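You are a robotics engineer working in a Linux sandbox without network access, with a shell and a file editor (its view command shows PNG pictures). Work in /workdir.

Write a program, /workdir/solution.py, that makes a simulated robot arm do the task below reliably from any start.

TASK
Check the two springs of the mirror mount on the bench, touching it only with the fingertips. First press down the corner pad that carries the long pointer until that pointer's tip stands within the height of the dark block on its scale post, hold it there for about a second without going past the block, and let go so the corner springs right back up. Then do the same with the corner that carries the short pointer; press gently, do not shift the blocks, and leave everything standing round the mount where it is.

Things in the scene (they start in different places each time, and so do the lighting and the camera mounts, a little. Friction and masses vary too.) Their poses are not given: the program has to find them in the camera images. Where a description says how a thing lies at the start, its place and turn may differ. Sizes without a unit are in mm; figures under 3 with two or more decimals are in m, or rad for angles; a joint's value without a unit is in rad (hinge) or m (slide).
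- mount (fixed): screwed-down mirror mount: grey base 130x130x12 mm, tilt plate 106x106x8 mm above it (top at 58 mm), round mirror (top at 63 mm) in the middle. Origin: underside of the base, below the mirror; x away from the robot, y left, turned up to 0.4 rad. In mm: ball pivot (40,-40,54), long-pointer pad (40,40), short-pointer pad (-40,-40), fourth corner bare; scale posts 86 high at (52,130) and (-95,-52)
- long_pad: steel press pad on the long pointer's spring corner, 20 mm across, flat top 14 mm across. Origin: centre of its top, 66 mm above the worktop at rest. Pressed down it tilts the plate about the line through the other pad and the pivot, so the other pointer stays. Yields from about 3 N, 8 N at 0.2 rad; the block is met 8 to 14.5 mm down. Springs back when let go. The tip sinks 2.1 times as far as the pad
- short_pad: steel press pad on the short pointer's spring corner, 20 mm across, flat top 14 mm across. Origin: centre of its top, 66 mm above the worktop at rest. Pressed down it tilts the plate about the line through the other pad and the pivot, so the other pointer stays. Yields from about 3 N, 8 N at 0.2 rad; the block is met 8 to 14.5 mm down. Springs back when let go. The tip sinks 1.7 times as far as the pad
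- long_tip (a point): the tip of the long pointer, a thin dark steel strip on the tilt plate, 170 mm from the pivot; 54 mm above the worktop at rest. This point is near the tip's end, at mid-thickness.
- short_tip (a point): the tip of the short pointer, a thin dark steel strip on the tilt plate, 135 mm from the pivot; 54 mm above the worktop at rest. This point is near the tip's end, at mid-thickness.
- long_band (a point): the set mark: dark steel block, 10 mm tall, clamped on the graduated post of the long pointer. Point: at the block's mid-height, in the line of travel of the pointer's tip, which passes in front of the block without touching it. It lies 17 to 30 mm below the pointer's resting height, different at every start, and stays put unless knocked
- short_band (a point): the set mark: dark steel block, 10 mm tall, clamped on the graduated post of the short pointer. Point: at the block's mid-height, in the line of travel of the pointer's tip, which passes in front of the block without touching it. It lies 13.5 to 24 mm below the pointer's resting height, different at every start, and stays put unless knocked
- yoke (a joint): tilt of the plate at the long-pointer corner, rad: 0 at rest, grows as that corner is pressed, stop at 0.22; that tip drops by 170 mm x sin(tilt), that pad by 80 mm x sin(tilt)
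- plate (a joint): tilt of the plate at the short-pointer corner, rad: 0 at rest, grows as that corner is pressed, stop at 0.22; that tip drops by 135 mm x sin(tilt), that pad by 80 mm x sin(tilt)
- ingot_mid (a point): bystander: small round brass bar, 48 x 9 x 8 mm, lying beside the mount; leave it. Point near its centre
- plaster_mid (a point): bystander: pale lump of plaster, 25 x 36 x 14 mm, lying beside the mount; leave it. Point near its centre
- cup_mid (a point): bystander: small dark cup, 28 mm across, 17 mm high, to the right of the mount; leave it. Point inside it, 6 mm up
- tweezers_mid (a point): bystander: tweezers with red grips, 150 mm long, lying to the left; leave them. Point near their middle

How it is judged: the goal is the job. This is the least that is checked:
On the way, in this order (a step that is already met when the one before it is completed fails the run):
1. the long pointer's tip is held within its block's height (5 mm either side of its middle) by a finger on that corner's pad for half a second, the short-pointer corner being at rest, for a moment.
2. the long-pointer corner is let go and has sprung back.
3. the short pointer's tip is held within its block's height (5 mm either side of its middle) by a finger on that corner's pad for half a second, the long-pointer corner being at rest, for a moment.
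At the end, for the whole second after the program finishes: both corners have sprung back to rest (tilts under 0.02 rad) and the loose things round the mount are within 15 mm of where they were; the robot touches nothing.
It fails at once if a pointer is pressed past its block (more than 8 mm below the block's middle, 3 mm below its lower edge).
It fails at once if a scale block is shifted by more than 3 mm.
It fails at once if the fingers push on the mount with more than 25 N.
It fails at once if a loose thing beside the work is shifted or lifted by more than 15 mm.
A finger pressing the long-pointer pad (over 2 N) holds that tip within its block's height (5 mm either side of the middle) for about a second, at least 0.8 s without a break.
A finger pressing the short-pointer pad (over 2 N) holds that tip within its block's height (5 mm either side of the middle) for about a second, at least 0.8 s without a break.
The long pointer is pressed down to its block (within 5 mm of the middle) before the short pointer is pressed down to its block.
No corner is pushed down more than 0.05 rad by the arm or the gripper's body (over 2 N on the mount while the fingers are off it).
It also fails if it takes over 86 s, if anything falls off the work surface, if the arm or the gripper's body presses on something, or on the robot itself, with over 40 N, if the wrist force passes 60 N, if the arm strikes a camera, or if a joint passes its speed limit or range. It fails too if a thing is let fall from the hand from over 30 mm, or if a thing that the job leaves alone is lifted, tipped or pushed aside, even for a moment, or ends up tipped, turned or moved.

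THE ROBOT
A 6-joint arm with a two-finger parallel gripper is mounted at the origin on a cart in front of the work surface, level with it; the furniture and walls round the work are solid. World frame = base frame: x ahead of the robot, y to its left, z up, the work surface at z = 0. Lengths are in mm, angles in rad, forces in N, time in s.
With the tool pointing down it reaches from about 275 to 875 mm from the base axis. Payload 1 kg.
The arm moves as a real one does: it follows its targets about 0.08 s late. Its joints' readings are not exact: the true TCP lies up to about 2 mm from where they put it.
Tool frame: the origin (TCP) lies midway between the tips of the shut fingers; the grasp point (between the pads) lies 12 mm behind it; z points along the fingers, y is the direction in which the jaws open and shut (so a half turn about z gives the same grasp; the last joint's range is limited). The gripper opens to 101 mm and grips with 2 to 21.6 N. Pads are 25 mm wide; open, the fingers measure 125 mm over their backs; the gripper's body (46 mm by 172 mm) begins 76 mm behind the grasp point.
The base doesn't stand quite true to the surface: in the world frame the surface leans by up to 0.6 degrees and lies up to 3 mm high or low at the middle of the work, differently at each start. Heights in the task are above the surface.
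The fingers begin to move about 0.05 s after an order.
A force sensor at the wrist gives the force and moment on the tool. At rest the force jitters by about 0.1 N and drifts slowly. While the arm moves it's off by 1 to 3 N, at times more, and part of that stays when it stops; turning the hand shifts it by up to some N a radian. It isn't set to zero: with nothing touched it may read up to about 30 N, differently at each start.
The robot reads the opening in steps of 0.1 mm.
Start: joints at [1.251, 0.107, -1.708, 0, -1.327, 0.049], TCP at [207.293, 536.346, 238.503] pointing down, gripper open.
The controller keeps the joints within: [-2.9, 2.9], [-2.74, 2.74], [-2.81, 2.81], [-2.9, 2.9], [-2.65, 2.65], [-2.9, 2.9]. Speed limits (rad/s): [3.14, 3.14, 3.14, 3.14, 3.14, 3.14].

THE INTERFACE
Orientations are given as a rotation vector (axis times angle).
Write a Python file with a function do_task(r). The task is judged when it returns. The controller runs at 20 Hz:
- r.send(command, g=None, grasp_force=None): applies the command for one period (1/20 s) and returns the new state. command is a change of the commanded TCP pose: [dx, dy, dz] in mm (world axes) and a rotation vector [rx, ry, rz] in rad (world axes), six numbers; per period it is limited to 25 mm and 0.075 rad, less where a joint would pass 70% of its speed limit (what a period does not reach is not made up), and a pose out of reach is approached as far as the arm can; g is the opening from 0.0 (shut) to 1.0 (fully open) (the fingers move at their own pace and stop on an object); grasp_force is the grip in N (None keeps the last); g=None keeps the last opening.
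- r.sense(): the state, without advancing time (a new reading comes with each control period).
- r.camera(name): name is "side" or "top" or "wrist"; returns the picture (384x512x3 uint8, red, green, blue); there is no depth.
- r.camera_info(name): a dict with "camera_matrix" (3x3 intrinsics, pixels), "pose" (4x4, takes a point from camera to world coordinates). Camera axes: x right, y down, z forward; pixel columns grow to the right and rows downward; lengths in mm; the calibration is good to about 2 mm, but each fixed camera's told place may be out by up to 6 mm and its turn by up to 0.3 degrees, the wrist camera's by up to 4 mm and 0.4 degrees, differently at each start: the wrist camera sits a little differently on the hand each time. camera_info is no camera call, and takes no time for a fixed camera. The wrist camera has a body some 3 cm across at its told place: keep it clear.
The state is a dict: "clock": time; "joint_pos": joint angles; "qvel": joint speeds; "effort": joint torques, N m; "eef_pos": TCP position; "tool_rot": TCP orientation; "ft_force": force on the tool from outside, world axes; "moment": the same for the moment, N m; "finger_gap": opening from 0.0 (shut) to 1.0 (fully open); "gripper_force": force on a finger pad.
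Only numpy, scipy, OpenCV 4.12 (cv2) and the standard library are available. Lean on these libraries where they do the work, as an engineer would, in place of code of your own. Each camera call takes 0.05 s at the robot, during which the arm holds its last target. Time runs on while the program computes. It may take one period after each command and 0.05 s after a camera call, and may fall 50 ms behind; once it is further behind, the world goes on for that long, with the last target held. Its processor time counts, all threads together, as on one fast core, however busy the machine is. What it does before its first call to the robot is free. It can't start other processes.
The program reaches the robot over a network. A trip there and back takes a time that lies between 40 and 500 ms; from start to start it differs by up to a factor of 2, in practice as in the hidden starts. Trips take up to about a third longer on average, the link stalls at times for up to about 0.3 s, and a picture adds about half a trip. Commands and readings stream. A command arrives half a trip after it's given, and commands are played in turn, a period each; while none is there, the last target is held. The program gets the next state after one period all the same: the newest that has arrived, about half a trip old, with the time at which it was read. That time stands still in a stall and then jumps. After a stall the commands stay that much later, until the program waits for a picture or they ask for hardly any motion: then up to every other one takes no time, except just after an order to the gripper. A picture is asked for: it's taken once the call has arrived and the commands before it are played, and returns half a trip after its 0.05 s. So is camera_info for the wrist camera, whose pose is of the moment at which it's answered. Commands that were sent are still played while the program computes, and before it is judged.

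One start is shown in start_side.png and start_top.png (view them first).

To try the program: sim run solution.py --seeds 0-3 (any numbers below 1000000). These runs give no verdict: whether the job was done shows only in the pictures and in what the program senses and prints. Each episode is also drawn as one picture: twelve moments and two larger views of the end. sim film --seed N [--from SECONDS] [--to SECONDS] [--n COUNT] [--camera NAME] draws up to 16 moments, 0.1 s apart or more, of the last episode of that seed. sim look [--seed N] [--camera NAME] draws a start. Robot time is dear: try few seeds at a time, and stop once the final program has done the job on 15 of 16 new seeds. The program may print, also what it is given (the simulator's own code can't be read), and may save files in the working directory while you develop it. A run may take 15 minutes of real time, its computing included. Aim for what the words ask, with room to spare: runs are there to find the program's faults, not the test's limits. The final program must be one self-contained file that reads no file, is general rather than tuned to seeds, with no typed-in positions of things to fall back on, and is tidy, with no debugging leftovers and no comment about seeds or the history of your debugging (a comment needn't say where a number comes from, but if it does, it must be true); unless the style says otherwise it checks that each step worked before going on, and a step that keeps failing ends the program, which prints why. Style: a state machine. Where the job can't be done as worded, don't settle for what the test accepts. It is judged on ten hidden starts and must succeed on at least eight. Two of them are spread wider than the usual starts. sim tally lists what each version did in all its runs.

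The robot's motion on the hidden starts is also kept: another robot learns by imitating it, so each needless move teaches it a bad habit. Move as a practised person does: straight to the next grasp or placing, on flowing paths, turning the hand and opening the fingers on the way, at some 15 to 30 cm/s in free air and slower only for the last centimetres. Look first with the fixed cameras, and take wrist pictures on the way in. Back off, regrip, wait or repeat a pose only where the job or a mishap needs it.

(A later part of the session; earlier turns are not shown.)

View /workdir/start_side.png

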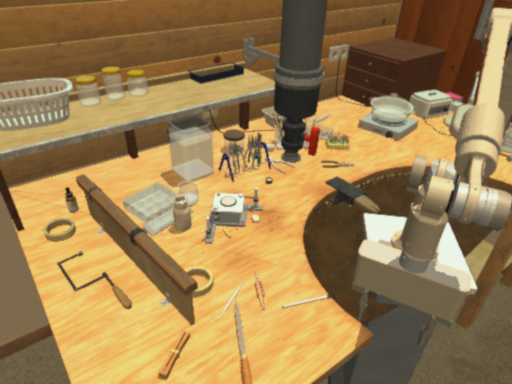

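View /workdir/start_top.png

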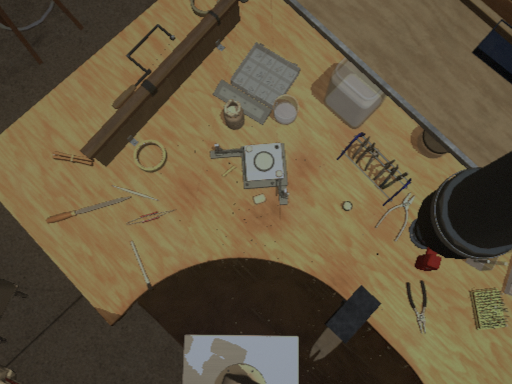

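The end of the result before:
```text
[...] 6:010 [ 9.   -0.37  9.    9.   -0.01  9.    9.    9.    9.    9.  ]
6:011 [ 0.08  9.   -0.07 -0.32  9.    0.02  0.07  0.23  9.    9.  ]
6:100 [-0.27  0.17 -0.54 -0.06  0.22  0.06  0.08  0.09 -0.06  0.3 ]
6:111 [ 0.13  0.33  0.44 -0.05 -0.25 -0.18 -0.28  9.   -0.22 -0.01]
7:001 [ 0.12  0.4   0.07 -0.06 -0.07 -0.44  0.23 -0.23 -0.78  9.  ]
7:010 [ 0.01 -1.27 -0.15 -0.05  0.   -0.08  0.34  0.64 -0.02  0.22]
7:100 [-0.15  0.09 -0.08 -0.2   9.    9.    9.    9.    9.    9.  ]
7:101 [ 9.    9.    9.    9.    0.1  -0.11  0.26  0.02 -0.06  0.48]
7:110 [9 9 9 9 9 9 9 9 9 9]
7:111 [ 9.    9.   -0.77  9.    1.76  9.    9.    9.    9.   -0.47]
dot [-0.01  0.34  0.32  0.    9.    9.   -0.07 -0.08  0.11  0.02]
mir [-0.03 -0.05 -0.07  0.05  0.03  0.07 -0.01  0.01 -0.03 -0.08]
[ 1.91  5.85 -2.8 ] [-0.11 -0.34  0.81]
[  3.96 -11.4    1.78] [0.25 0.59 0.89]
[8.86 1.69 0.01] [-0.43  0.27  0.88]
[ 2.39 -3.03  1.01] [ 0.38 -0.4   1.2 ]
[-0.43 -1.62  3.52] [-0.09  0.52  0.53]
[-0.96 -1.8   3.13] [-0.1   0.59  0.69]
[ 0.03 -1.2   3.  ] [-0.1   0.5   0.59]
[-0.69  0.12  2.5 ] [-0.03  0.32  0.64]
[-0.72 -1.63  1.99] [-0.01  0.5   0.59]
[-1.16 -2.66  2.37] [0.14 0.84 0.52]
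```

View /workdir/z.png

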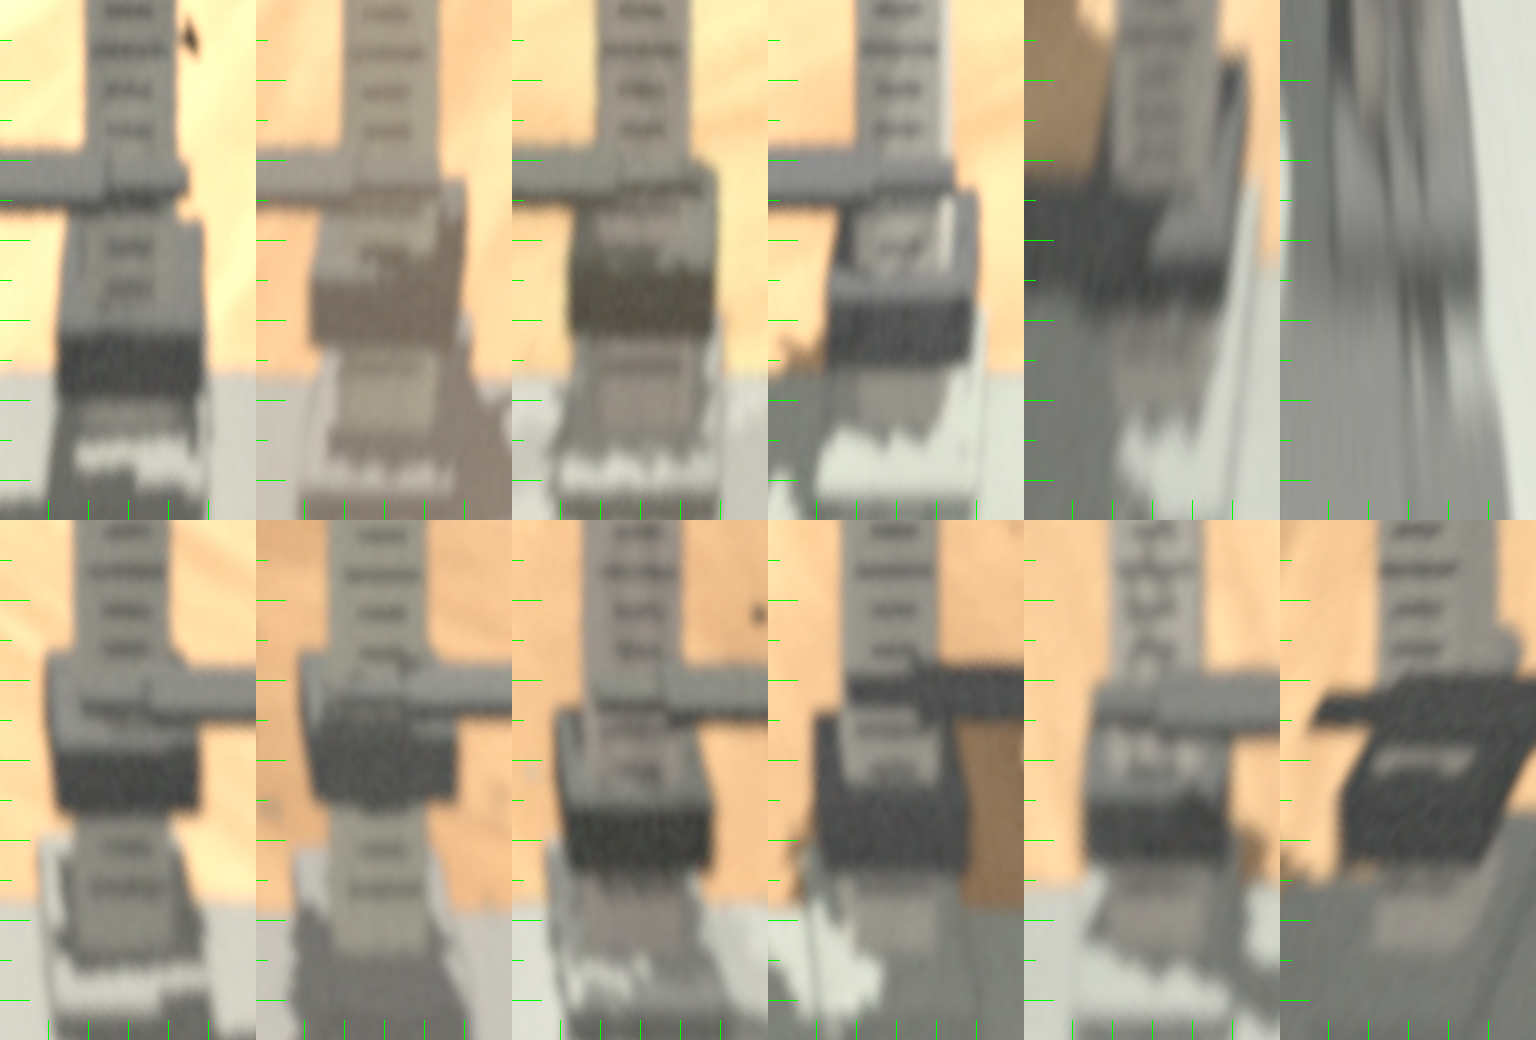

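```bash
cd /workdir; cat > solution.py <<'E'
"""Check the two springs of the mirror mount by pressing each corner down to its block.

The top camera finds the mount. One slanted wrist picture on the way in gives its exact
pose and the heights of both blocks. Each pad's height is felt with the wrist force sensor,
the pad is pressed by the depth that the lever asks for, and wrist pictures confirm that
the pointer stands at its block and that the corner springs back.

Lengths in mm, angles in rad, forces in N, times in s.
"""
import itertools
from dataclasses import dataclass
from enum import Enum, auto

import cv2
import numpy as np
from scipy.optimize import least_squares
from scipy.spatial.transform import Rotation

# ---------------------------------------------------------------- the mount, in its own frame

PIVOT = np.array([40.0, -40.0, 54.0])
PAD_TOP = 66.0
PAD_LEVER = 80.0
PAD_FLAT_RADIUS = 7.0
BLOCK_FACE = 6.0          # from the post's axis to the block's front face
BLOCK_FACE_HALF = 4.0     # half the height of that face, between its chamfers


@dataclass(frozen=True)
class Corner:
    name: str
    index: int            # its place in a pair of tilts
    along: tuple          # direction of its pointer, from the pivot
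    length: float         # pivot to pointer tip
    post: tuple
    facing: tuple         # direction from the post to the pointer
    block_drop: tuple     # least and greatest depth of the block below the resting tip

    def finger_spot(self):
        """A little inboard of the pad's centre, so that the fingertips cover its inner rim."""
        spot = PIVOT + (PAD_LEVER - 3.0) * np.array(self.along)
        return np.array([spot[0], spot[1], PAD_TOP])

    def pad_travel(self, tip_drop):
        """Finger travel for a tip drop: the flat fingertips ride on the tilted pad's inner rim."""
        tilt = np.arcsin(tip_drop / self.length)
        return ((PAD_LEVER - PAD_FLAT_RADIUS) * np.sin(tilt)
                + (PAD_TOP - PIVOT[2]) * (1 - np.cos(tilt)))


CORNERS = (
    Corner("long", 0, (0, 1, 0), 170.0, (52, 130, 0), (-1, 0, 0), (17.0, 30.0)),
    Corner("short", 1, (-1, 0, 0), 135.0, (-95, -52, 0), (0, 1, 0), (13.5, 24.0)),
)

# Boxes as they look in pictures (chamfers trimmed off): low corner, high corner, whether the
# box tilts with the plate, axes along which its outline is used, whether its top rim is used.
BOXES = (
    ((-52.75, -52.75, 50), (52.75, 52.75, 56.9), True, (), True),           # plate
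    ((37, 56, 53.05), (43, 118, 54.95), True, (1,), False),                 # long pointer
    ((-83, -43, 53.05), (-56, -37, 54.95), True, (0,), False),              # short pointer
    ((-64.8, -64.8, 1.2), (64.8, 64.8, 10.4), False, (0, 1), False),        # base
    ((36, 67, 1.2), (60.5, 157.6, 6), False, (0, 1), False),                # long post's bracket
    ((-120.4, -60.5, 1.2), (-67, -36, 6), False, (0, 1), False),            # short post's bracket
    ((48.3, 124.25, 58), (55.7, 135.75, 85.5), False, (2,), True),          # long post
    ((-100.75, -55.7, 58), (-89.25, -48.3, 85.5), False, (2,), True),       # short post
)
# Circles on the plate: centre, radius, number of points.
CIRCLES = (((0, 0, 63), 25.0, 60), ((40, -40, 59.6), 6.2, 12))              # mirror, pivot screw
# Further parts that only hide edges: springs, pads, post feet with their blocks.
HIDERS = (
    ((27, 27, 12), (53, 53, 50), False), ((-53, -53, 12), (-27, -27, 50), False),
    ((31, 31, 56), (49, 49, 66), True), ((-49, -49, 56), (-31, -31, 66), True),
    ((43, 117, 6), (62, 143, 46), False), ((-108, -62, 6), (-82, -43, 46), False),
)
# The part of the wrist picture that the shut gripper covers.
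HAND_OUTLINE = np.array([(260, 224), (318, 224), (364, 290), (370, 340), (511, 340), (511, 383),
                         (145, 383), (155, 340), (248, 340), (248, 285)], np.int32)

# ---------------------------------------------------------------- motion and tolerances

PERIOD = 0.05
UP = np.array([0.0, 0.0, 1.0])
SPEED, ACCEL, TURN_RATE = 280.0, 700.0, 1.0
CREEP_SPEED = 12.0
SURVEY_EYE = (-129.0, 147.0, 235.0)   # camera place, mount frame: both blocks show below the pointers
SURVEY_BEARING = 0.75 * np.pi         # side of the hand on which the camera rides, mount frame
SURVEY_LEAN = 0.5
MAX_HAND_TURN = 2.55                  # from the arm's own bearing; keeps the last joint in range
HOVER = 8.0                           # height over a pad at which the creep begins
PAD_SEARCH = 6.0                      # how far below its expected height a pad is still sought
CONTACT_FORCE = 2.0
FORCE_LIMIT = 16.0
HOLD_TIME = 1.0
TIP_TOLERANCE = 2.5
REST_TILT = 0.02
MAX_TRIES = 3


class StepFailed(Exception):
    """A step did not work; `resume` is the state in which to try again (None: give up)."""

    def __init__(self, reason, resume=None):
        super().__init__(reason)
        self.resume = resume


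# ---------------------------------------------------------------- geometry

def rigid(rotvec, position):
    pose = np.eye(4)
    pose[:3, :3] = cv2.Rodrigues(np.asarray(rotvec, float))[0]
    pose[:3, 3] = position
    return pose


def transform(pose, points):
    return np.asarray(points, float) @ pose[:3, :3].T + pose[:3, 3]


def plate_pose(tilts):
    turn = rigid((-tilts[0], 0, 0), PIVOT) @ rigid((0, -tilts[1], 0), (0, 0, 0))
    return turn @ rigid((0, 0, 0), -PIVOT)


def sample(image, pixels):
    return cv2.remap(image, pixels.astype(np.float32), None, cv2.INTER_LINEAR,
                     borderMode=cv2.BORDER_REPLICATE)


class View:
    """A picture with the camera that took it."""

    def __init__(self, picture, matrix, pose):
        self.image = picture.astype(np.float32)
        self.matrix, self.pose = np.asarray(matrix), np.asarray(pose)
        self.from_world = np.linalg.inv(self.pose)

    def project(self, frame, points):
        """Pixels of points given in `frame` (a pose in the world)."""
        seen = transform(self.from_world @ frame, points)
        return seen[..., :2] / seen[..., 2:] * self.matrix.diagonal()[:2] + self.matrix[:2, 2]


# ---------------------------------------------------------------- finding the mount from above

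def plate_template(yaw, step, half):
    """The plate from above: pale square on a darker ground, mirror rim and pivot screw."""
    grid = np.arange(-half, half + 0.1, step / 3)
    u, v = np.meshgrid(grid, grid, indexing="ij")
    x, y = np.cos(yaw) * u + np.sin(yaw) * v, np.cos(yaw) * v - np.sin(yaw) * u
    shade = np.where(np.maximum(abs(x), abs(y)) < 53, 1.0, 0.45).astype(np.float32)
    shade[np.hypot(x, y) < 29] = 0.3
    shade[np.hypot(x, y) < 25] = 0.9
    shade[np.hypot(x - PIVOT[0], y - PIVOT[1]) < 5] = 0.25
    return cv2.GaussianBlur(shade, (0, 0), 2.0)[::3, ::3]


class MountFinder:
    STEP, HALF = 2.0, 62.0

    def __init__(self):
        self.yaws = np.arange(-0.75, 0.76, 0.05)
        self.templates = [plate_template(yaw, self.STEP, self.HALF) for yaw in self.yaws]
        self.grid = np.stack(np.meshgrid(np.arange(250, 900, self.STEP), np.arange(-420, 420, self.STEP),
                                         60.0, indexing="ij"), -1)[:, :, 0]

    def find(self, view):
        """The mount's rough pose and the match score. Blue parts steel from wood best."""
        flat = sample(view.image[:, :, 2].copy(), view.project(np.eye(4), self.grid))
        peaks = [cv2.minMaxLoc(cv2.matchTemplate(flat, t, cv2.TM_CCOEFF_NORMED)) for t in self.templates]
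        best = int(np.argmax([peak[1] for peak in peaks]))
        _, score, _, (column, row) = peaks[best]
        x, y = self.grid[row, column, :2] + self.HALF
        return rigid(self.yaws[best] * UP, (x, y, 0)), score


# ---------------------------------------------------------------- measuring it with the wrist camera

def model_edges(eye):
    """Points, tangents and rides-on-the-plate flags of the edges that face an eye point."""
    points, tangents, riding = [], [], []
    for low, high, rides, outline_axes, top_rim in BOXES:
        for axis, side_i, side_j in itertools.product(range(3), (0, 1), (0, 1)):
            i, j = (a for a in range(3) if a != axis)
            faces_seen = sum(eye[a] > high[a] if side else eye[a] < low[a]
                             for a, side in ((i, side_i), (j, side_j)))
            if (top_rim and j == 2 and side_j) or (axis in outline_axes and faces_seen == 1):
                length = high[axis] - low[axis]
                edge = np.empty((max(3, int(length / 3)), 3))
                edge[:, axis] = low[axis] + length * np.linspace(0.12, 0.88, len(edge))
                edge[:, i], edge[:, j] = (low, high)[side_i][i], (low, high)[side_j][j]
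                points.append(edge)
                tangents.append(np.tile(np.eye(3)[axis], (len(edge), 1)))
                riding += [rides] * len(edge)
    for centre, radius, count in CIRCLES:
        angle = np.arange(count) * 2 * np.pi / count
        points.append(centre + radius * np.c_[np.cos(angle), np.sin(angle), np.zeros(count)])
        tangents.append(np.c_[-np.sin(angle), np.cos(angle), np.zeros(count)])
        riding += [True] * count
    return np.vstack(points), np.vstack(tangents), np.array(riding)


def hidden(points, eye, tilts):
    """Which points (mount frame) lie behind another part of the mount."""
    to_plate = np.linalg.inv(plate_pose(tilts))
    covered = np.zeros(len(points), bool)
    for low, high, rides, *_ in BOXES + HIDERS:
        frame = to_plate if rides else np.eye(4)
        start = transform(frame, points)
        ray = transform(frame, eye) - start + 1e-9
        a, b = (np.add(low, 0.9) - start) / ray, (np.subtract(high, 0.9) - start) / ray
        covered |= np.minimum(a, b).max(1).clip(0) < np.maximum(a, b).min(1)
    return covered


class MountFit:
    """Fits the mount's edges to a wrist picture: `pose`, both `tilts` and a `quality` of 0 to 1.

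    `slack` is how far (mm) the guessed pose may be off, `turn_slack` how far in yaw.
    """

    def __init__(self, view, pose, tilts, slack, turn_slack):
        self.view, self.pose, self.tilts = view, pose, np.array(tilts, float)
        self._choose_edges()
        self._slide(slack, turn_slack)
        self._choose_edges()
        self._refine()

    def _placed(self, points, tilts):
        return np.where(self.riding[:, None], transform(plate_pose(tilts), points), points)

    def _outline(self, pose, tilts):
        """Pixels of the edge points, and the edges' normals there."""
        pixels = self.view.project(pose, self._placed(self.points, tilts))
        along = self.view.project(pose, self._placed(self.points + self.tangents, tilts)) - pixels
        return pixels, along[:, ::-1] * (1, -1) / np.linalg.norm(along, axis=1, keepdims=True)

    def _choose_edges(self):
        eye = transform(np.linalg.inv(self.pose), self.view.pose[:3, 3])
        self.points, self.tangents, self.riding = model_edges(eye)
        placed = self._placed(self.points, self.tilts)
        clear = np.zeros(self.view.image.shape[:2], np.float32)
        clear[6:-6, 6:-6] = 1
        cv2.fillPoly(clear, [HAND_OUTLINE], 0)
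        keep = sample(clear, self.view.project(self.pose, placed)[None])[0] > 0.5
        keep &= ~hidden(placed, eye, self.tilts)
        self.points, self.tangents, self.riding = self.points[keep], self.tangents[keep], self.riding[keep]

    def _slide(self, slack, turn_slack):
        """Grid search for the shift and turn that lay the edges on the strongest gradients."""
        shade = cv2.GaussianBlur(np.log(cv2.cvtColor(self.view.image, cv2.COLOR_RGB2GRAY) + 10), (0, 0), 1.2)
        gradient = cv2.merge([cv2.Sobel(shade, cv2.CV_32F, *d, scale=1 / 8) for d in ((1, 0), (0, 1))])
        steps = np.linspace(-slack, slack, 25)
        shifts = np.array(list(itertools.product(steps, steps)), np.float32)
        best = -1.0
        start = self.pose
        for turn in np.arange(-turn_slack, turn_slack + 1e-6, 0.02):
            turned = start @ rigid(turn * UP, (0, 0, 0))
            pixels, normals = (a[::2].astype(np.float32) for a in self._outline(turned, self.tilts))
            per_mm = np.array([self._outline(turned @ rigid((0, 0, 0), d), self.tilts)[0][::2] - pixels
                               for d in np.eye(3)[:2]], np.float32)
            found = sample(gradient, pixels + np.tensordot(shifts, per_mm, 1))
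            across = found[..., 0] * normals[:, 0] + found[..., 1] * normals[:, 1]
            scores = np.minimum(abs(across), 0.12).mean(1)
            if scores.max() > best:
                best = scores.max()
                self.pose = turned @ rigid((0, 0, 0), (*shifts[scores.argmax()], 0))

    @staticmethod
    def _nearest_edges(image, pixels, normals, reach):
        """Offsets along the normals to the strongest edge close by, and weights for them."""
        offsets = np.arange(-reach - 0.5, reach + 0.51, 0.25)
        colours = sample(image, pixels[:, None] + offsets[:, None] * normals[:, None])
        slope, offsets = np.linalg.norm(colours[:, 4:] - colours[:, :-4], axis=2), offsets[2:-2]
        is_peak = np.zeros(slope.shape, bool)
        is_peak[:, 1:-1] = (slope[:, 1:-1] >= slope[:, 2:]) & (slope[:, 1:-1] >= slope[:, :-2])
        peak = (slope * is_peak * np.exp(-0.5 * (offsets / reach) ** 2)).argmax(1)
        rows = np.arange(len(peak))
        near = abs(offsets - offsets[peak, None]) <= 1
        mass = (slope - 0.6 * slope[rows, peak, None]).clip(0) * near + 1e-9
        contrast = slope[rows, peak] * is_peak[rows, peak] / (colours.mean((1, 2)) + 1)
        return mass @ offsets / mass.sum(1), (contrast / 0.4).clip(0, 1)

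    def _refine(self):
        image = cv2.GaussianBlur(self.view.image, (0, 0), 0.5)
        start_pose, start_tilts = self.pose, self.tilts
        spread = np.array([0.005, 0.005, 0.02, 4, 4, 4, 0.02, 0.02])   # turn, shift, tilts

        def unpack(x):
            change = x * spread
            return start_pose @ rigid(change[:3], change[3:6]), start_tilts + change[6:]

        def misfit(x):
            pose, tilts = unpack(x)
            seen = self.view.project(pose, self._placed(self.points, tilts))
            return ((seen - pixels) * normals).sum(1) - offsets

        x = np.zeros(len(spread))
        for reach in (5, 4, 3, 2, 2):
            pixels, normals = self._outline(*unpack(x))
            offsets, weights = self._nearest_edges(image, pixels, normals, reach)
            x = least_squares(lambda p: np.r_[misfit(p) * weights, 0.5 * p], x,
                              loss="soft_l1", f_scale=0.15 * reach, max_nfev=4).x
        self.pose, self.tilts = unpack(x)
        self.quality = float(np.mean((abs(misfit(x)) < 1) & (weights > 0.25)))


def block_drop(view, mount, corner):
    """Depth of the block's middle below the resting tip, from its dark face; None if unclear."""
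    step = 0.25
    heights = np.arange(8, 56, step)
    face = np.array(corner.post) + BLOCK_FACE * np.array(corner.facing)
    grid = face + heights[:, None, None] * UP + np.linspace(-3.5, 3.5, 11)[:, None] * corner.along
    profile = np.median(sample(view.image, view.project(mount, grid)).mean(2), axis=1)

    def shade(low, high):
        return np.log(profile[(heights >= low) & (heights <= high)] + 2).mean()

    # The face is the darkest stretch, with the paler post showing right below it.
    middles = PIVOT[2] - np.arange(corner.block_drop[0] - 3, corner.block_drop[1] + 3, step)
    dark = np.array([shade(z - 3, z + 3) for z in middles])
    below = np.array([shade(z - 6.5, z - 5) for z in middles])
    best = np.argmax(np.minimum(below, shade(*(PIVOT[2] - 2, 56)) + 9) - 2.5 * dark)
    if below[best] - dark[best] < 0.25:
        return None
    darkening = -np.gradient(profile) * (abs(heights - (middles[best] - BLOCK_FACE_HALF)) < 2.5)
    mass = (darkening - 0.5 * darkening.max()).clip(0)
    return PIVOT[2] - (mass @ heights / mass.sum() + BLOCK_FACE_HALF)


# ---------------------------------------------------------------- the arm

class Arm:
    """Streams smooth paths and keeps track of the commanded pose."""

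    def __init__(self, robot):
        self.robot = robot
        info = robot.camera_info("wrist")
        self.state = robot.sense()
        self.camera_matrix = info["camera_matrix"]
        self.hand_eye = np.linalg.inv(self.sensed_pose()) @ info["pose"]
        self.adopt_sensed_pose()

    def sensed_pose(self):
        return rigid(self.state["tool_rot"], self.state["eef_pos"])

    def adopt_sensed_pose(self):
        self.position = np.array(self.state["eef_pos"], float)
        self.rotation = Rotation.from_rotvec(self.state["tool_rot"])

    def step(self, position=None, rotation=None):
        """One control period towards a pose (default: stay), with the fingers shut."""
        position = self.position if position is None else position
        rotation = self.rotation if rotation is None else rotation
        command = np.r_[position - self.position, (rotation * self.rotation.inv()).as_rotvec()]
        self.state = self.robot.send(command, g=0.0)
        self.position, self.rotation = position, rotation

    def glide(self, goal, rotation=None, leave=(0, 0, 0), arrive=(0, 0, 0), end_speed=0.0):
        """Follow a Bezier curve whose inner points lie `leave` off the start, `arrive` off the goal."""
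        u = np.linspace(0, 1, 200)[:, None]
        curve = ((1 - u) ** 3 * self.position + 3 * (1 - u) ** 2 * u * (self.position + leave)
                 + 3 * (1 - u) * u ** 2 * (goal + arrive) + u ** 3 * goal)
        arc = np.r_[0, np.linalg.norm(np.diff(curve, axis=0), axis=1).cumsum()] + 1e-9 * u[:, 0]
        start = self.rotation
        turn = np.zeros(3) if rotation is None else (rotation * start.inv()).as_rotvec()
        cruise = max(arc[-1] / SPEED, np.linalg.norm(turn) / TURN_RATE)
        ramp = 0.5 * np.pi * SPEED / ACCEL
        if cruise < ramp:
            cruise = ramp = max(np.sqrt(cruise * ramp), 4 * PERIOD)
        count = int(np.ceil((cruise + ramp) / PERIOD))
        t = (np.arange(count) + 0.5) * PERIOD
        rise, fall = (np.sin(0.5 * np.pi * np.minimum(s / ramp, 1)) ** 2 for s in (t, t[::-1]))
        pace = rise * fall / (rise * fall).sum()
        tail = end_speed * PERIOD / arc[-1] * (1 - fall)
        for share, turned in zip((pace * (1 - tail.sum()) + tail).cumsum(), pace.cumsum()):
            self.step(np.array([np.interp(share * arc[-1], arc, c) for c in curve.T]),
                      Rotation.from_rotvec(turned * turn) * start)

    def wrist_view(self):
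        picture = self.robot.camera("wrist")
        self.step()
        return View(picture, self.camera_matrix, self.sensed_pose() @ self.hand_eye)


class Touch:
    """Upward force against height during one descent, and the height at which it stepped up."""

    def __init__(self):
        self.clocks, self.heights, self.forces = [], [], []

    def add(self, state):
        if not self.clocks or state["clock"] > self.clocks[-1]:
            self.clocks.append(state["clock"])
            self.heights.append(state["eef_pos"][2])
            self.forces.append(state["ft_force"][2])

    def contact(self, ceiling):
        """(pad height, force reading in free air) once the force has stepped up below `ceiling`."""
        heights, forces = np.array(self.heights), np.array(self.forces)
        for k in range(3, len(forces)):
            free = np.median(forces[max(0, k - 6):k - 1])
            if heights[k] < ceiling and forces[k:].min() > free + CONTACT_FORCE:
                return np.interp(free + CONTACT_FORCE, forces[k - 1:k + 1], heights[k - 1:k + 1]), free
        return None


# ---------------------------------------------------------------- the job

class State(Enum):
    FIND_MOUNT = auto()
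    APPROACH = auto()
    SURVEY = auto()
    REACH_PAD = auto()
    PRESS = auto()
    HOLD = auto()
    RELEASE = auto()
    CHECK_RETURN = auto()
    DONE = auto()


class SpringCheck:
    def __init__(self, robot):
        self.finder = MountFinder()
        self.robot = robot
        self.arm = Arm(robot)
        self.to_do = list(CORNERS)
        self.failures = dict.fromkeys(State, 0)
        self.mount = None           # the mount's pose in the world
        self.upright = None         # the hand's orientation for pressing
        self.drops = None           # wanted tip drop of each corner
        self.pad_height = None      # TCP height at which a pad is met
        self.free_force = None      # upward force reading with nothing touched
        self.handlers = {
            State.FIND_MOUNT: self.find_mount, State.APPROACH: self.approach,
            State.SURVEY: self.survey, State.REACH_PAD: self.reach_pad, State.PRESS: self.press,
            State.HOLD: self.hold, State.RELEASE: self.release, State.CHECK_RETURN: self.check_return,
        }

    def run(self):
        state = State.FIND_MOUNT
        while state is not State.DONE:
            try:
                state = self.handlers[state]()
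            except StepFailed as failure:
                print(f"{state.name} failed: {failure}")
                self.failures[state] += 1
                give_up = failure.resume is None or self.failures[state] >= MAX_TRIES
                if state in (State.PRESS, State.HOLD) and (give_up or failure.resume is not state):
                    self.arm.glide(self.arm.position + 40 * UP)
                if give_up:
                    print(f"Giving up in {state.name}: the springs are not both checked.")
                    return
                state = failure.resume
        print("Both springs checked.")

    def over_pad(self, corner, height):
        return np.r_[transform(self.mount, corner.finger_spot())[:2], self.pad_height + height]

    def pressing_force(self):
        return self.arm.state["ft_force"][2] - self.free_force

    def look_at_tilts(self, expected, resume):
        fit = MountFit(self.arm.wrist_view(), self.mount, expected, slack=7.0, turn_slack=0.0)
        if fit.quality < 0.4:
            raise StepFailed(f"the mount is unclear in the wrist picture ({fit.quality:.2f})", resume)
        return fit.tilts

    def find_mount(self):
        info = self.robot.camera_info("top")
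        self.mount, score = self.finder.find(View(self.robot.camera("top"), info["camera_matrix"], info["pose"]))
        if score < 0.55:
            raise StepFailed(f"no mount in the top picture (match {score:.2f})", State.FIND_MOUNT)
        return State.APPROACH

    def approach(self):
        """Swing in with the hand leaning, so that the camera sees both blocks from the side."""
        x, y = self.mount[:2, 3]
        bearing = np.arctan2(self.mount[1, 0], self.mount[0, 0]) + SURVEY_BEARING
        hand_yaw = min(bearing, np.arctan2(y, x) + MAX_HAND_TURN)
        self.upright = Rotation.from_euler("xz", (np.pi, hand_yaw))
        leaning = Rotation.from_rotvec(SURVEY_LEAN * np.array([-np.sin(bearing), np.cos(bearing), 0])) * self.upright
        eye = transform(self.mount, SURVEY_EYE) + 15 * self.failures[State.SURVEY] * UP
        goal = eye - leaning.apply(self.arm.hand_eye[:3, 3])
        way = goal - self.arm.position
        self.arm.glide(goal, leaning, leave=way * (0.4, 0.4, 0))
        return State.SURVEY

    def survey(self):
        view = self.arm.wrist_view()
        self.arm.adopt_sensed_pose()
        if self.arm.state["finger_gap"] > 0.05:
            raise StepFailed("the fingers are not shut", State.SURVEY)
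        fit = MountFit(view, self.mount, (0, 0), slack=20.0, turn_slack=0.04)
        if fit.quality < 0.5 or abs(fit.tilts).max() > REST_TILT:
            raise StepFailed(f"the mount is unclear in the wrist picture ({fit.quality:.2f})", State.APPROACH)
        self.mount = fit.pose
        self.drops = [block_drop(view, self.mount, corner) for corner in CORNERS]
        if None in self.drops:
            raise StepFailed("a block does not stand out from its post", State.APPROACH)
        # The camera's height and the worktop's nominal one are about equally good.
        self.pad_height = (transform(self.mount, self.to_do[0].finger_spot())[2] + PAD_TOP) / 2
        return State.REACH_PAD

    def reach_pad(self):
        goal = self.over_pad(self.to_do[0], HOVER)
        self.arm.glide(goal, self.upright, arrive=0.5 * (self.arm.position[2] - goal[2]) * UP,
                       end_speed=CREEP_SPEED)
        return State.PRESS

    def press(self):
        """Creep down through the first touch to the depth that brings the tip to its block.

        Readings come late, so until the touch is felt the target never leads the last
        height known to be free by more than that depth: no delay can cause an overshoot.
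        """
        corner, arm = self.to_do[0], self.arm
        travel = corner.pad_travel(self.drops[corner.index])
        ceiling = arm.position[2] - 1.0
        touch, speed = Touch(), CREEP_SPEED
        for _ in range(int(10 / PERIOD)):
            touch.add(arm.state)
            felt = touch.contact(ceiling)
            if felt:
                floor, self.free_force = felt[0] - travel, felt[1]
                if self.pressing_force() > FORCE_LIMIT:
                    raise StepFailed(f"the {corner.name} corner does not yield", State.APPROACH)
                if abs(arm.position[2] - floor) < 0.05:
                    self.pad_height = felt[0]
                    return State.HOLD
            elif touch.heights[-1] < self.pad_height - PAD_SEARCH:
                raise StepFailed(f"no touch on the {corner.name} pad", State.APPROACH)
            else:
                floor = min(touch.heights[-1], ceiling) - travel + 1.0
            left = arm.position[2] - floor
            speed = np.clip(left / (2 * PERIOD), -CREEP_SPEED, min(CREEP_SPEED, speed + 4))
            arm.step(arm.position - speed * PERIOD * UP)
        raise StepFailed(f"the {corner.name} press did not settle", State.APPROACH)

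    def hold(self):
        """Stay down for a second; meanwhile check by force and by sight that the tip is at its block."""
        corner, arm = self.to_do[0], self.arm
        drop = self.drops[corner.index]
        expected = np.zeros(2)
        expected[corner.index] = np.arcsin(drop / corner.length)
        arm.step()
        tilts = self.look_at_tilts(expected, State.HOLD)
        since = arm.state["clock"] - 4 * PERIOD
        seen = corner.length * np.sin(tilts[corner.index])
        print(f"{corner.name} pointer: block {drop:.1f} mm down, tip seen {seen:.1f} mm down, "
              f"{self.pressing_force():.1f} N")
        if abs(seen - drop) > TIP_TOLERANCE:
            trim = np.clip(seen - drop, -TIP_TOLERANCE, TIP_TOLERANCE) * PAD_LEVER / corner.length
            arm.glide(arm.position + trim * UP)
            raise StepFailed(f"the {corner.name} tip is off its block's middle", State.HOLD)
        while arm.state["clock"] < since + HOLD_TIME:
            if not CONTACT_FORCE < self.pressing_force() < FORCE_LIMIT:
                raise StepFailed(f"the force on the {corner.name} pad is wrong", State.APPROACH)
            arm.step()
        return State.RELEASE

    def release(self):
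        """Lift straight off the pad, and carry on in an arc to the next one if there is one."""
        corner = self.to_do.pop(0)
        if self.to_do:
            self.arm.glide(self.over_pad(self.to_do[0], HOVER), leave=60 * UP, arrive=30 * UP)
        else:
            self.arm.glide(self.over_pad(corner, 40.0))
        return State.CHECK_RETURN

    def check_return(self):
        tilts = self.look_at_tilts((0, 0), State.CHECK_RETURN)
        if abs(tilts).max() > REST_TILT:
            raise StepFailed(f"the plate has not sprung back (tilts {tilts.round(3)})", State.CHECK_RETURN)
        return State.PRESS if self.to_do else State.DONE


def do_task(r):
    SpringCheck(r).run()
E
sed -i 's/np.argmax(np.minimum(below, shade(\*(PIVOT\[2\] - 2, 56)) + 9) - 2.5 \* dark)/np.argmax(below - 2.5 * dark)/' solution.py
cat > off.py <<'E'
import pickle,glob,time,numpy as np,cv2
cv2.setNumThreads(1)
from solution import *
np.set_printoptions(precision=3,suppress=True,linewidth=150)
for f in sorted(glob.glob('d/look*'))+glob.glob('d/probe*'):
    m,o=pickle.load(open(f,'rb'))
    for im,c,s in o:
        v=View(im,c['camera_matrix'],c['pose']);M=rigid(m[2]*UP,(m[0],m[1],0));t=time.process_time()
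        F=MountFit(v,M,(0,0),*((20,.04) if 'look' in f else (7,0)))
        d=[block_drop(v,F.pose,k) for k in CORNERS]
        print(f,F.pose[:3,3],Rotation.from_matrix(F.pose[:3,:3]).as_rotvec(),F.tilts,round(F.quality,2),np.array(d,float),round(time.process_time()-t,3))
E
OMP_NUM_THREADS=1 python3 off.py
```

```text
d/look_488_-128.pkl [ 489.59  -122.082   -2.803] [-0.002 -0.005  0.064] [-0.     0.001] 0.91 [30.007 17.339] 0.226
d/look_488_-128.pkl [ 489.306 -121.103   -0.742] [ 0.    -0.008  0.06 ] [-0.001  0.001] 0.9 [30.038 17.363] 0.206
d/look_548_80.pkl [555.563  70.825   1.503] [0.004 0.01  0.366] [-0.002 -0.005] 0.82 [23.195 16.165] 0.206
d/look_548_80.pkl [553.221  71.089   1.445] [0.007 0.011 0.358] [-0.001 -0.005] 0.82 [23.215 16.257] 0.156
d/look_572_30.pkl [580.891  28.433  -0.063] [-0.008  0.006 -0.335] [-0.002  0.001] 0.93 [22.112 25.807] 0.204
d/look_572_30.pkl [579.393  29.167  -0.416] [-0.007  0.007 -0.338] [-0.002  0.   ] 0.93 [22.139 25.837] 0.186
d/look_578_22.pkl [579.179  18.223   1.029] [ 0.004 -0.007 -0.33 ] [-0.     0.005] 0.89 [26.275 26.135] 0.12
d/look_578_22.pkl [577.653  18.884   0.647] [ 0.005 -0.006 -0.333] [-0.001  0.004] 0.88 [26.355 26.171] 0.121
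d/probe_566.pkl [ 564.995 -187.347    3.528] [ 0.     0.008 -0.39 ] [ 0.003 -0.   ] 0.88 [19.047 22.73 ] 0.125
d/probe_566.pkl [ 564.368 -187.376    3.04 ] [-0.002  0.01  -0.388] [-0.002  0.001] 0.88 [20.72  23.262] 0.118
d/probe_566.pkl [ 565.57  -187.132    2.962] [-0.001  0.009 -0.39 ] [-0.    -0.002] 0.92 [32.299 24.826] 0.111
d/probe_566.pkl [ 565.401 -185.648    2.488] [-0.     0.006 -0.389] [-0.001  0.001] 0.92 [23.899 25.165] 0.115
d/probe_566.pkl [ 564.753 -187.232    1.865] [ 0.001  0.008 -0.39 ] [-0.001  0.   ] 0.92 [nan nan] 0.1
d/probe_566.pkl [ 563.894 -188.021    2.38 ] [ 0.005  0.015 -0.392] [0.001 0.008] 0.95 [27.224 24.567] 0.105
```

```bash
cd /workdir; cat > dbg.py <<'E'
import pickle,glob,numpy as np,cv2
from solution import *
np.set_printoptions(precision=2,suppress=True,linewidth=150)
V=pickle.load(open('V.pkl','rb'))
for k,f in enumerate(sorted(glob.glob('d/look*'))):
    m,o=pickle.load(open(f,'rb'));im,c,s=o[0]
    v=View(im,c['camera_matrix'],c['pose']);F=MountFit(v,rigid(m[2]*UP,(m[0],m[1],0)),(0,0),20,.04)
    h=np.arange(20,40,1.);g=np.array([-95,-46,0])+h[:,None,None]*UP+np.linspace(-3.5,3.5,11)[:,None]*(1,0,0)
    print(np.median(sample(v.image,v.project(F.pose,g)).mean(2),1).round())
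    M2=c['pose']@np.linalg.inv(V[k][2]);print(np.median(sample(v.image,v.project(M2,g)).mean(2),1).round(),block_drop(v,M2,CORNERS[1]),block_drop(v,F.pose,CORNERS[1]))
E
python3 dbg.py
```

```text
[57. 57. 53. 44. 40. 46. 53. 53. 47. 42. 47. 52. 47. 33. 23. 20. 19. 20. 20. 20.]
[57. 57. 53. 45. 40. 45. 53. 53. 48. 42. 46. 52. 48. 34. 24. 20. 19. 20. 20. 20.] 17.267328327668764 17.339166832545075
[66. 66. 65. 59. 49. 50. 60. 64. 59. 51. 52. 61. 64. 57. 42. 30. 25. 25. 25. 25.]
[66. 65. 62. 53. 48. 57. 64. 62. 53. 50. 57. 64. 61. 48. 34. 26. 25. 25. 24. 25.] 16.72310729419408 16.16535030745863
[56. 55. 50. 43. 36. 30. 24. 18. 16. 16. 16. 17. 17. 22. 30. 43. 49. 49. 46. 43.]
[56. 55. 51. 44. 36. 30. 24. 18. 16. 16. 16. 17. 17. 21. 30. 42. 49. 49. 46. 43.] 25.813699010925927 25.807301809563217
[64. 62. 58. 49. 41. 38. 30. 23. 21. 21. 22. 21. 21. 23. 22. 25. 28. 36. 40. 45.]
[64. 63. 59. 50. 41. 38. 31. 25. 21. 21. 21. 21. 21. 22. 23. 25. 28. 35. 40. 43.] 25.939868611463275 26.13490100657179
```

```bash
cd /workdir; python3 - <<'E'
s=open('solution.py').read()
a=s.index("    grid = face + heights");b=s.index("# ---------------------------------------------------------------- the arm")
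s=s[:a]+'''    grid = face + heights[:, None, None] * UP + np.linspace(-4.5, 4.5, 19)[:, None] * corner.along
    # A high percentile across the post looks past its scale ticks.
    profile = np.percentile(sample(view.image, view.project(mount, grid)).mean(2), 80, axis=1) + 2

    def shade(low, high):
        return profile[(heights >= low) & (heights <= high)].mean()

    # The face is the darkest stretch, with the paler post showing right below it.
    middles = PIVOT[2] - np.arange(corner.block_drop[0] - 3, corner.block_drop[1] + 3, step)
    dark = np.array([shade(z - 3, z + 3) for z in middles])
    below = np.array([shade(z - 7, z - 5.5) for z in middles])
    best = np.argmax(below / dark ** 2.5)
    if below[best] < 1.3 * dark[best]:
        return None
    level = dark[best] + 0.3 * (min(below[best], 3 * dark[best]) - dark[best])
    k = np.flatnonzero((profile > level) & (heights < middles[best]))[-1]
    lower_edge = np.interp(level, profile[[k + 1, k]], heights[[k + 1, k]])
    return PIVOT[2] - (lower_edge + BLOCK_FACE_HALF)


'''+s[b:]
s=s.replace('''        picture = self.robot.camera("wrist")
        self.step()
''','''        picture = self.robot.camera("wrist")
        self.state = self.robot.sense()
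''')
open('solution.py','w').write(s)
E
OMP_NUM_THREADS=1 python3 off.py | head -10
cat > wrap.txt <<'E'

import pickle
class _Log:
    def __init__(s,r): s.r=r; s.L=[]; s.P=[]; s.job=None
    def send(s,c,**k):
        st=s.r.send(c,**k); s.L.append((np.array(c),st,s.job.arm.position+c[:3],s.tag)); return st
    def sense(s): return s.r.sense()
    def camera_info(s,n): return s.r.camera_info(n)
    def camera(s,n):
        im=s.r.camera(n); s.P.append((n,im,s.r.sense(),s.job.mount,s.tag)); return im
def do_task(r):
    g=_Log(r); j=SpringCheck(g); g.job=j; F=[]
    for k,h in list(j.handlers.items()):
        def w(k=k,h=h):
            g.tag=k.name; print(f"[{j.arm.state['clock']:.2f} {k.name}]",end=' '); return h()
        j.handlers[k]=w
    o=MountFit.__init__
    def init(s,*a,**k):
        o(s,*a,**k); F.append((s.pose,s.tilts,s.quality)); print('fit',s.pose[:3,3].round(1),s.tilts.round(3),round(s.quality,2))
    MountFit.__init__=init
    try: j.run()
    finally:
        MountFit.__init__=o
        nm=f'd/run_{int(j.mount[0,3])}_{int(j.mount[1,3])}.pkl'; print(nm,'pad',j.pad_height,'j6',min(l[1]['joint_pos'][5] for l in g.L))
        pickle.dump(dict(L=g.L,P=g.P,F=F,K=j.arm.camera_matrix,H=j.arm.hand_eye,drops=j.drops),open(nm,'wb'))
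E
cat solution.py wrap.txt > dev.py; sim run dev.py --seeds 0-1
```

```text
d/look_488_-128.pkl [ 489.59  -122.082   -2.803] [-0.002 -0.005  0.064] [-0.     0.001] 0.91 [29.543 16.809] 0.24
d/look_488_-128.pkl [ 489.306 -121.103   -0.742] [ 0.    -0.008  0.06 ] [-0.001  0.001] 0.9 [29.453 16.726] 0.205
d/look_548_80.pkl [555.563  70.825   1.503] [0.004 0.01  0.366] [-0.002 -0.005] 0.82 [22.897 14.867] 0.23
d/look_548_80.pkl [553.221  71.089   1.445] [0.007 0.011 0.358] [-0.001 -0.005] 0.82 [22.751 14.886] 0.249
d/look_572_30.pkl [580.891  28.433  -0.063] [-0.008  0.006 -0.335] [-0.002  0.001] 0.93 [21.632 24.284] 0.241
d/look_572_30.pkl [579.393  29.167  -0.416] [-0.007  0.007 -0.338] [-0.002  0.   ] 0.93 [21.6   24.208] 0.241
d/look_578_22.pkl [579.179  18.223   1.029] [ 0.004 -0.007 -0.33 ] [-0.     0.005] 0.89 [25.853 24.105] 0.234
d/look_578_22.pkl [577.653  18.884   0.647] [ 0.005 -0.006 -0.333] [-0.001  0.004] 0.88 [25.899 24.289] 0.255
d/probe_566.pkl [ 564.995 -187.347    3.528] [ 0.     0.008 -0.39 ] [ 0.003 -0.   ] 0.88 [18.11  22.608] 0.171
d/probe_566.pkl [ 564.368 -187.376    3.04 ] [-0.002  0.01  -0.388] [-0.002  0.001] 0.88 [16.649 22.71 ] 0.164
seed 0: ran (16.81 s, 0.17 s of it while the program computed)
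  peaks (forces smoothed over 0.04 s; joint_speed as a share of its limit): {'wrist_N': 8.04, 'joint_speed': 0.34}
  printed:
    [0.10 FIND_MOUNT] [0.10 APPROACH] [3.83 SURVEY] fit [ 566.3 -186.     4.6] [-0.001  0.001] 0.9
    [4.16 REACH_PAD] [5.38 PRESS] [7.03 HOLD] fit [ 565.8 -186.6    2.9] [ 0.089 -0.001] 0.91
    long pointer: block 19.6 mm down, tip seen 15.1 mm down, 5.7 N
    HOLD failed: the long tip is off its block's middle
    [7.85 HOLD] fit [ 565.8 -186.6    3. ] [ 0.101 -0.   ] 0.91
    long pointer: block 19.6 mm down, tip seen 17.1 mm down, 6.1 N
    [9.03 RELEASE] [10.18 CHECK_RETURN] fit [ 566.1 -187.3    2.4] [-0.004 -0.   ] 0.93
    [10.56 PRESS] [12.40 HOLD] fit [ 565.9 -187.4    2.3] [-0.007  0.137] 0.84
    short pointer: block 22.5 mm down, tip seen 18.4 mm down, 7.0 N
    HOLD failed: the short tip is off its block's middle
    [13.20 HOLD] fit [ 565.9 -187.3    2.3] [-0.004  0.154] 0.87
    short pointer: block 22.5 mm down, tip seen 20.7 mm down, 7.4 N
    [14.38 RELEASE] [15.08 CHECK_RETURN] fit [ 563.6 -187.2    1.1] [-0.01   0.002] 0.94
    Both springs checked.
    d/run_566_-185.pkl pad 66.92419681852293 j6 -2.289442443377735
seed 1: ran (14.67 s, 0.18 s of it while the program computed)
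  peaks (forces smoothed over 0.04 s; joint_speed as a share of its limit): {'wrist_N': 7.36, 'joint_speed': 0.34}
  printed:
    [0.08 FIND_MOUNT] [0.08 APPROACH] [2.94 SURVEY] fit [554.2  71.4   1.4] [-0.002 -0.005] 0.86
    [3.24 REACH_PAD] [4.41 PRESS] [6.27 HOLD] fit [5.544e+02 7.000e+01 2.000e-01] [0.106 0.004] 0.92
    long pointer: block 23.4 mm down, tip seen 18.0 mm down, 5.9 N
    HOLD failed: the long tip is off its block's middle
    [7.07 HOLD] fit [5.544e+02 7.000e+01 2.000e-01] [0.118 0.004] 0.91
    long pointer: block 23.4 mm down, tip seen 20.0 mm down, 6.2 N
    HOLD failed: the long tip is off its block's middle
    [7.80 HOLD] fit [5.544e+02 7.000e+01 2.000e-01] [0.13  0.004] 0.91
    long pointer: block 23.4 mm down, tip seen 22.0 mm down, 6.7 N
    [8.95 RELEASE] [10.10 CHECK_RETURN] fit [555.   70.4   1.2] [0.014 0.004] 0.89
    [10.40 PRESS] [11.85 HOLD] fit [5.545e+02 6.990e+01 3.000e-01] [0.003 0.087] 0.87
    short pointer: block 14.7 mm down, tip seen 11.7 mm down, 5.4 N
    HOLD failed: the short tip is off its block's middle
    Giving up in HOLD: the springs are not both checked.
    d/run_554_71.pkl pad 65.00325121785441 j6 -2.6043160515395525
seed 0 drawn, picture: /workdir/pics/film_8_0.png
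seed 1 drawn, picture: /workdir/pics/film_8_1.png
2 run
```

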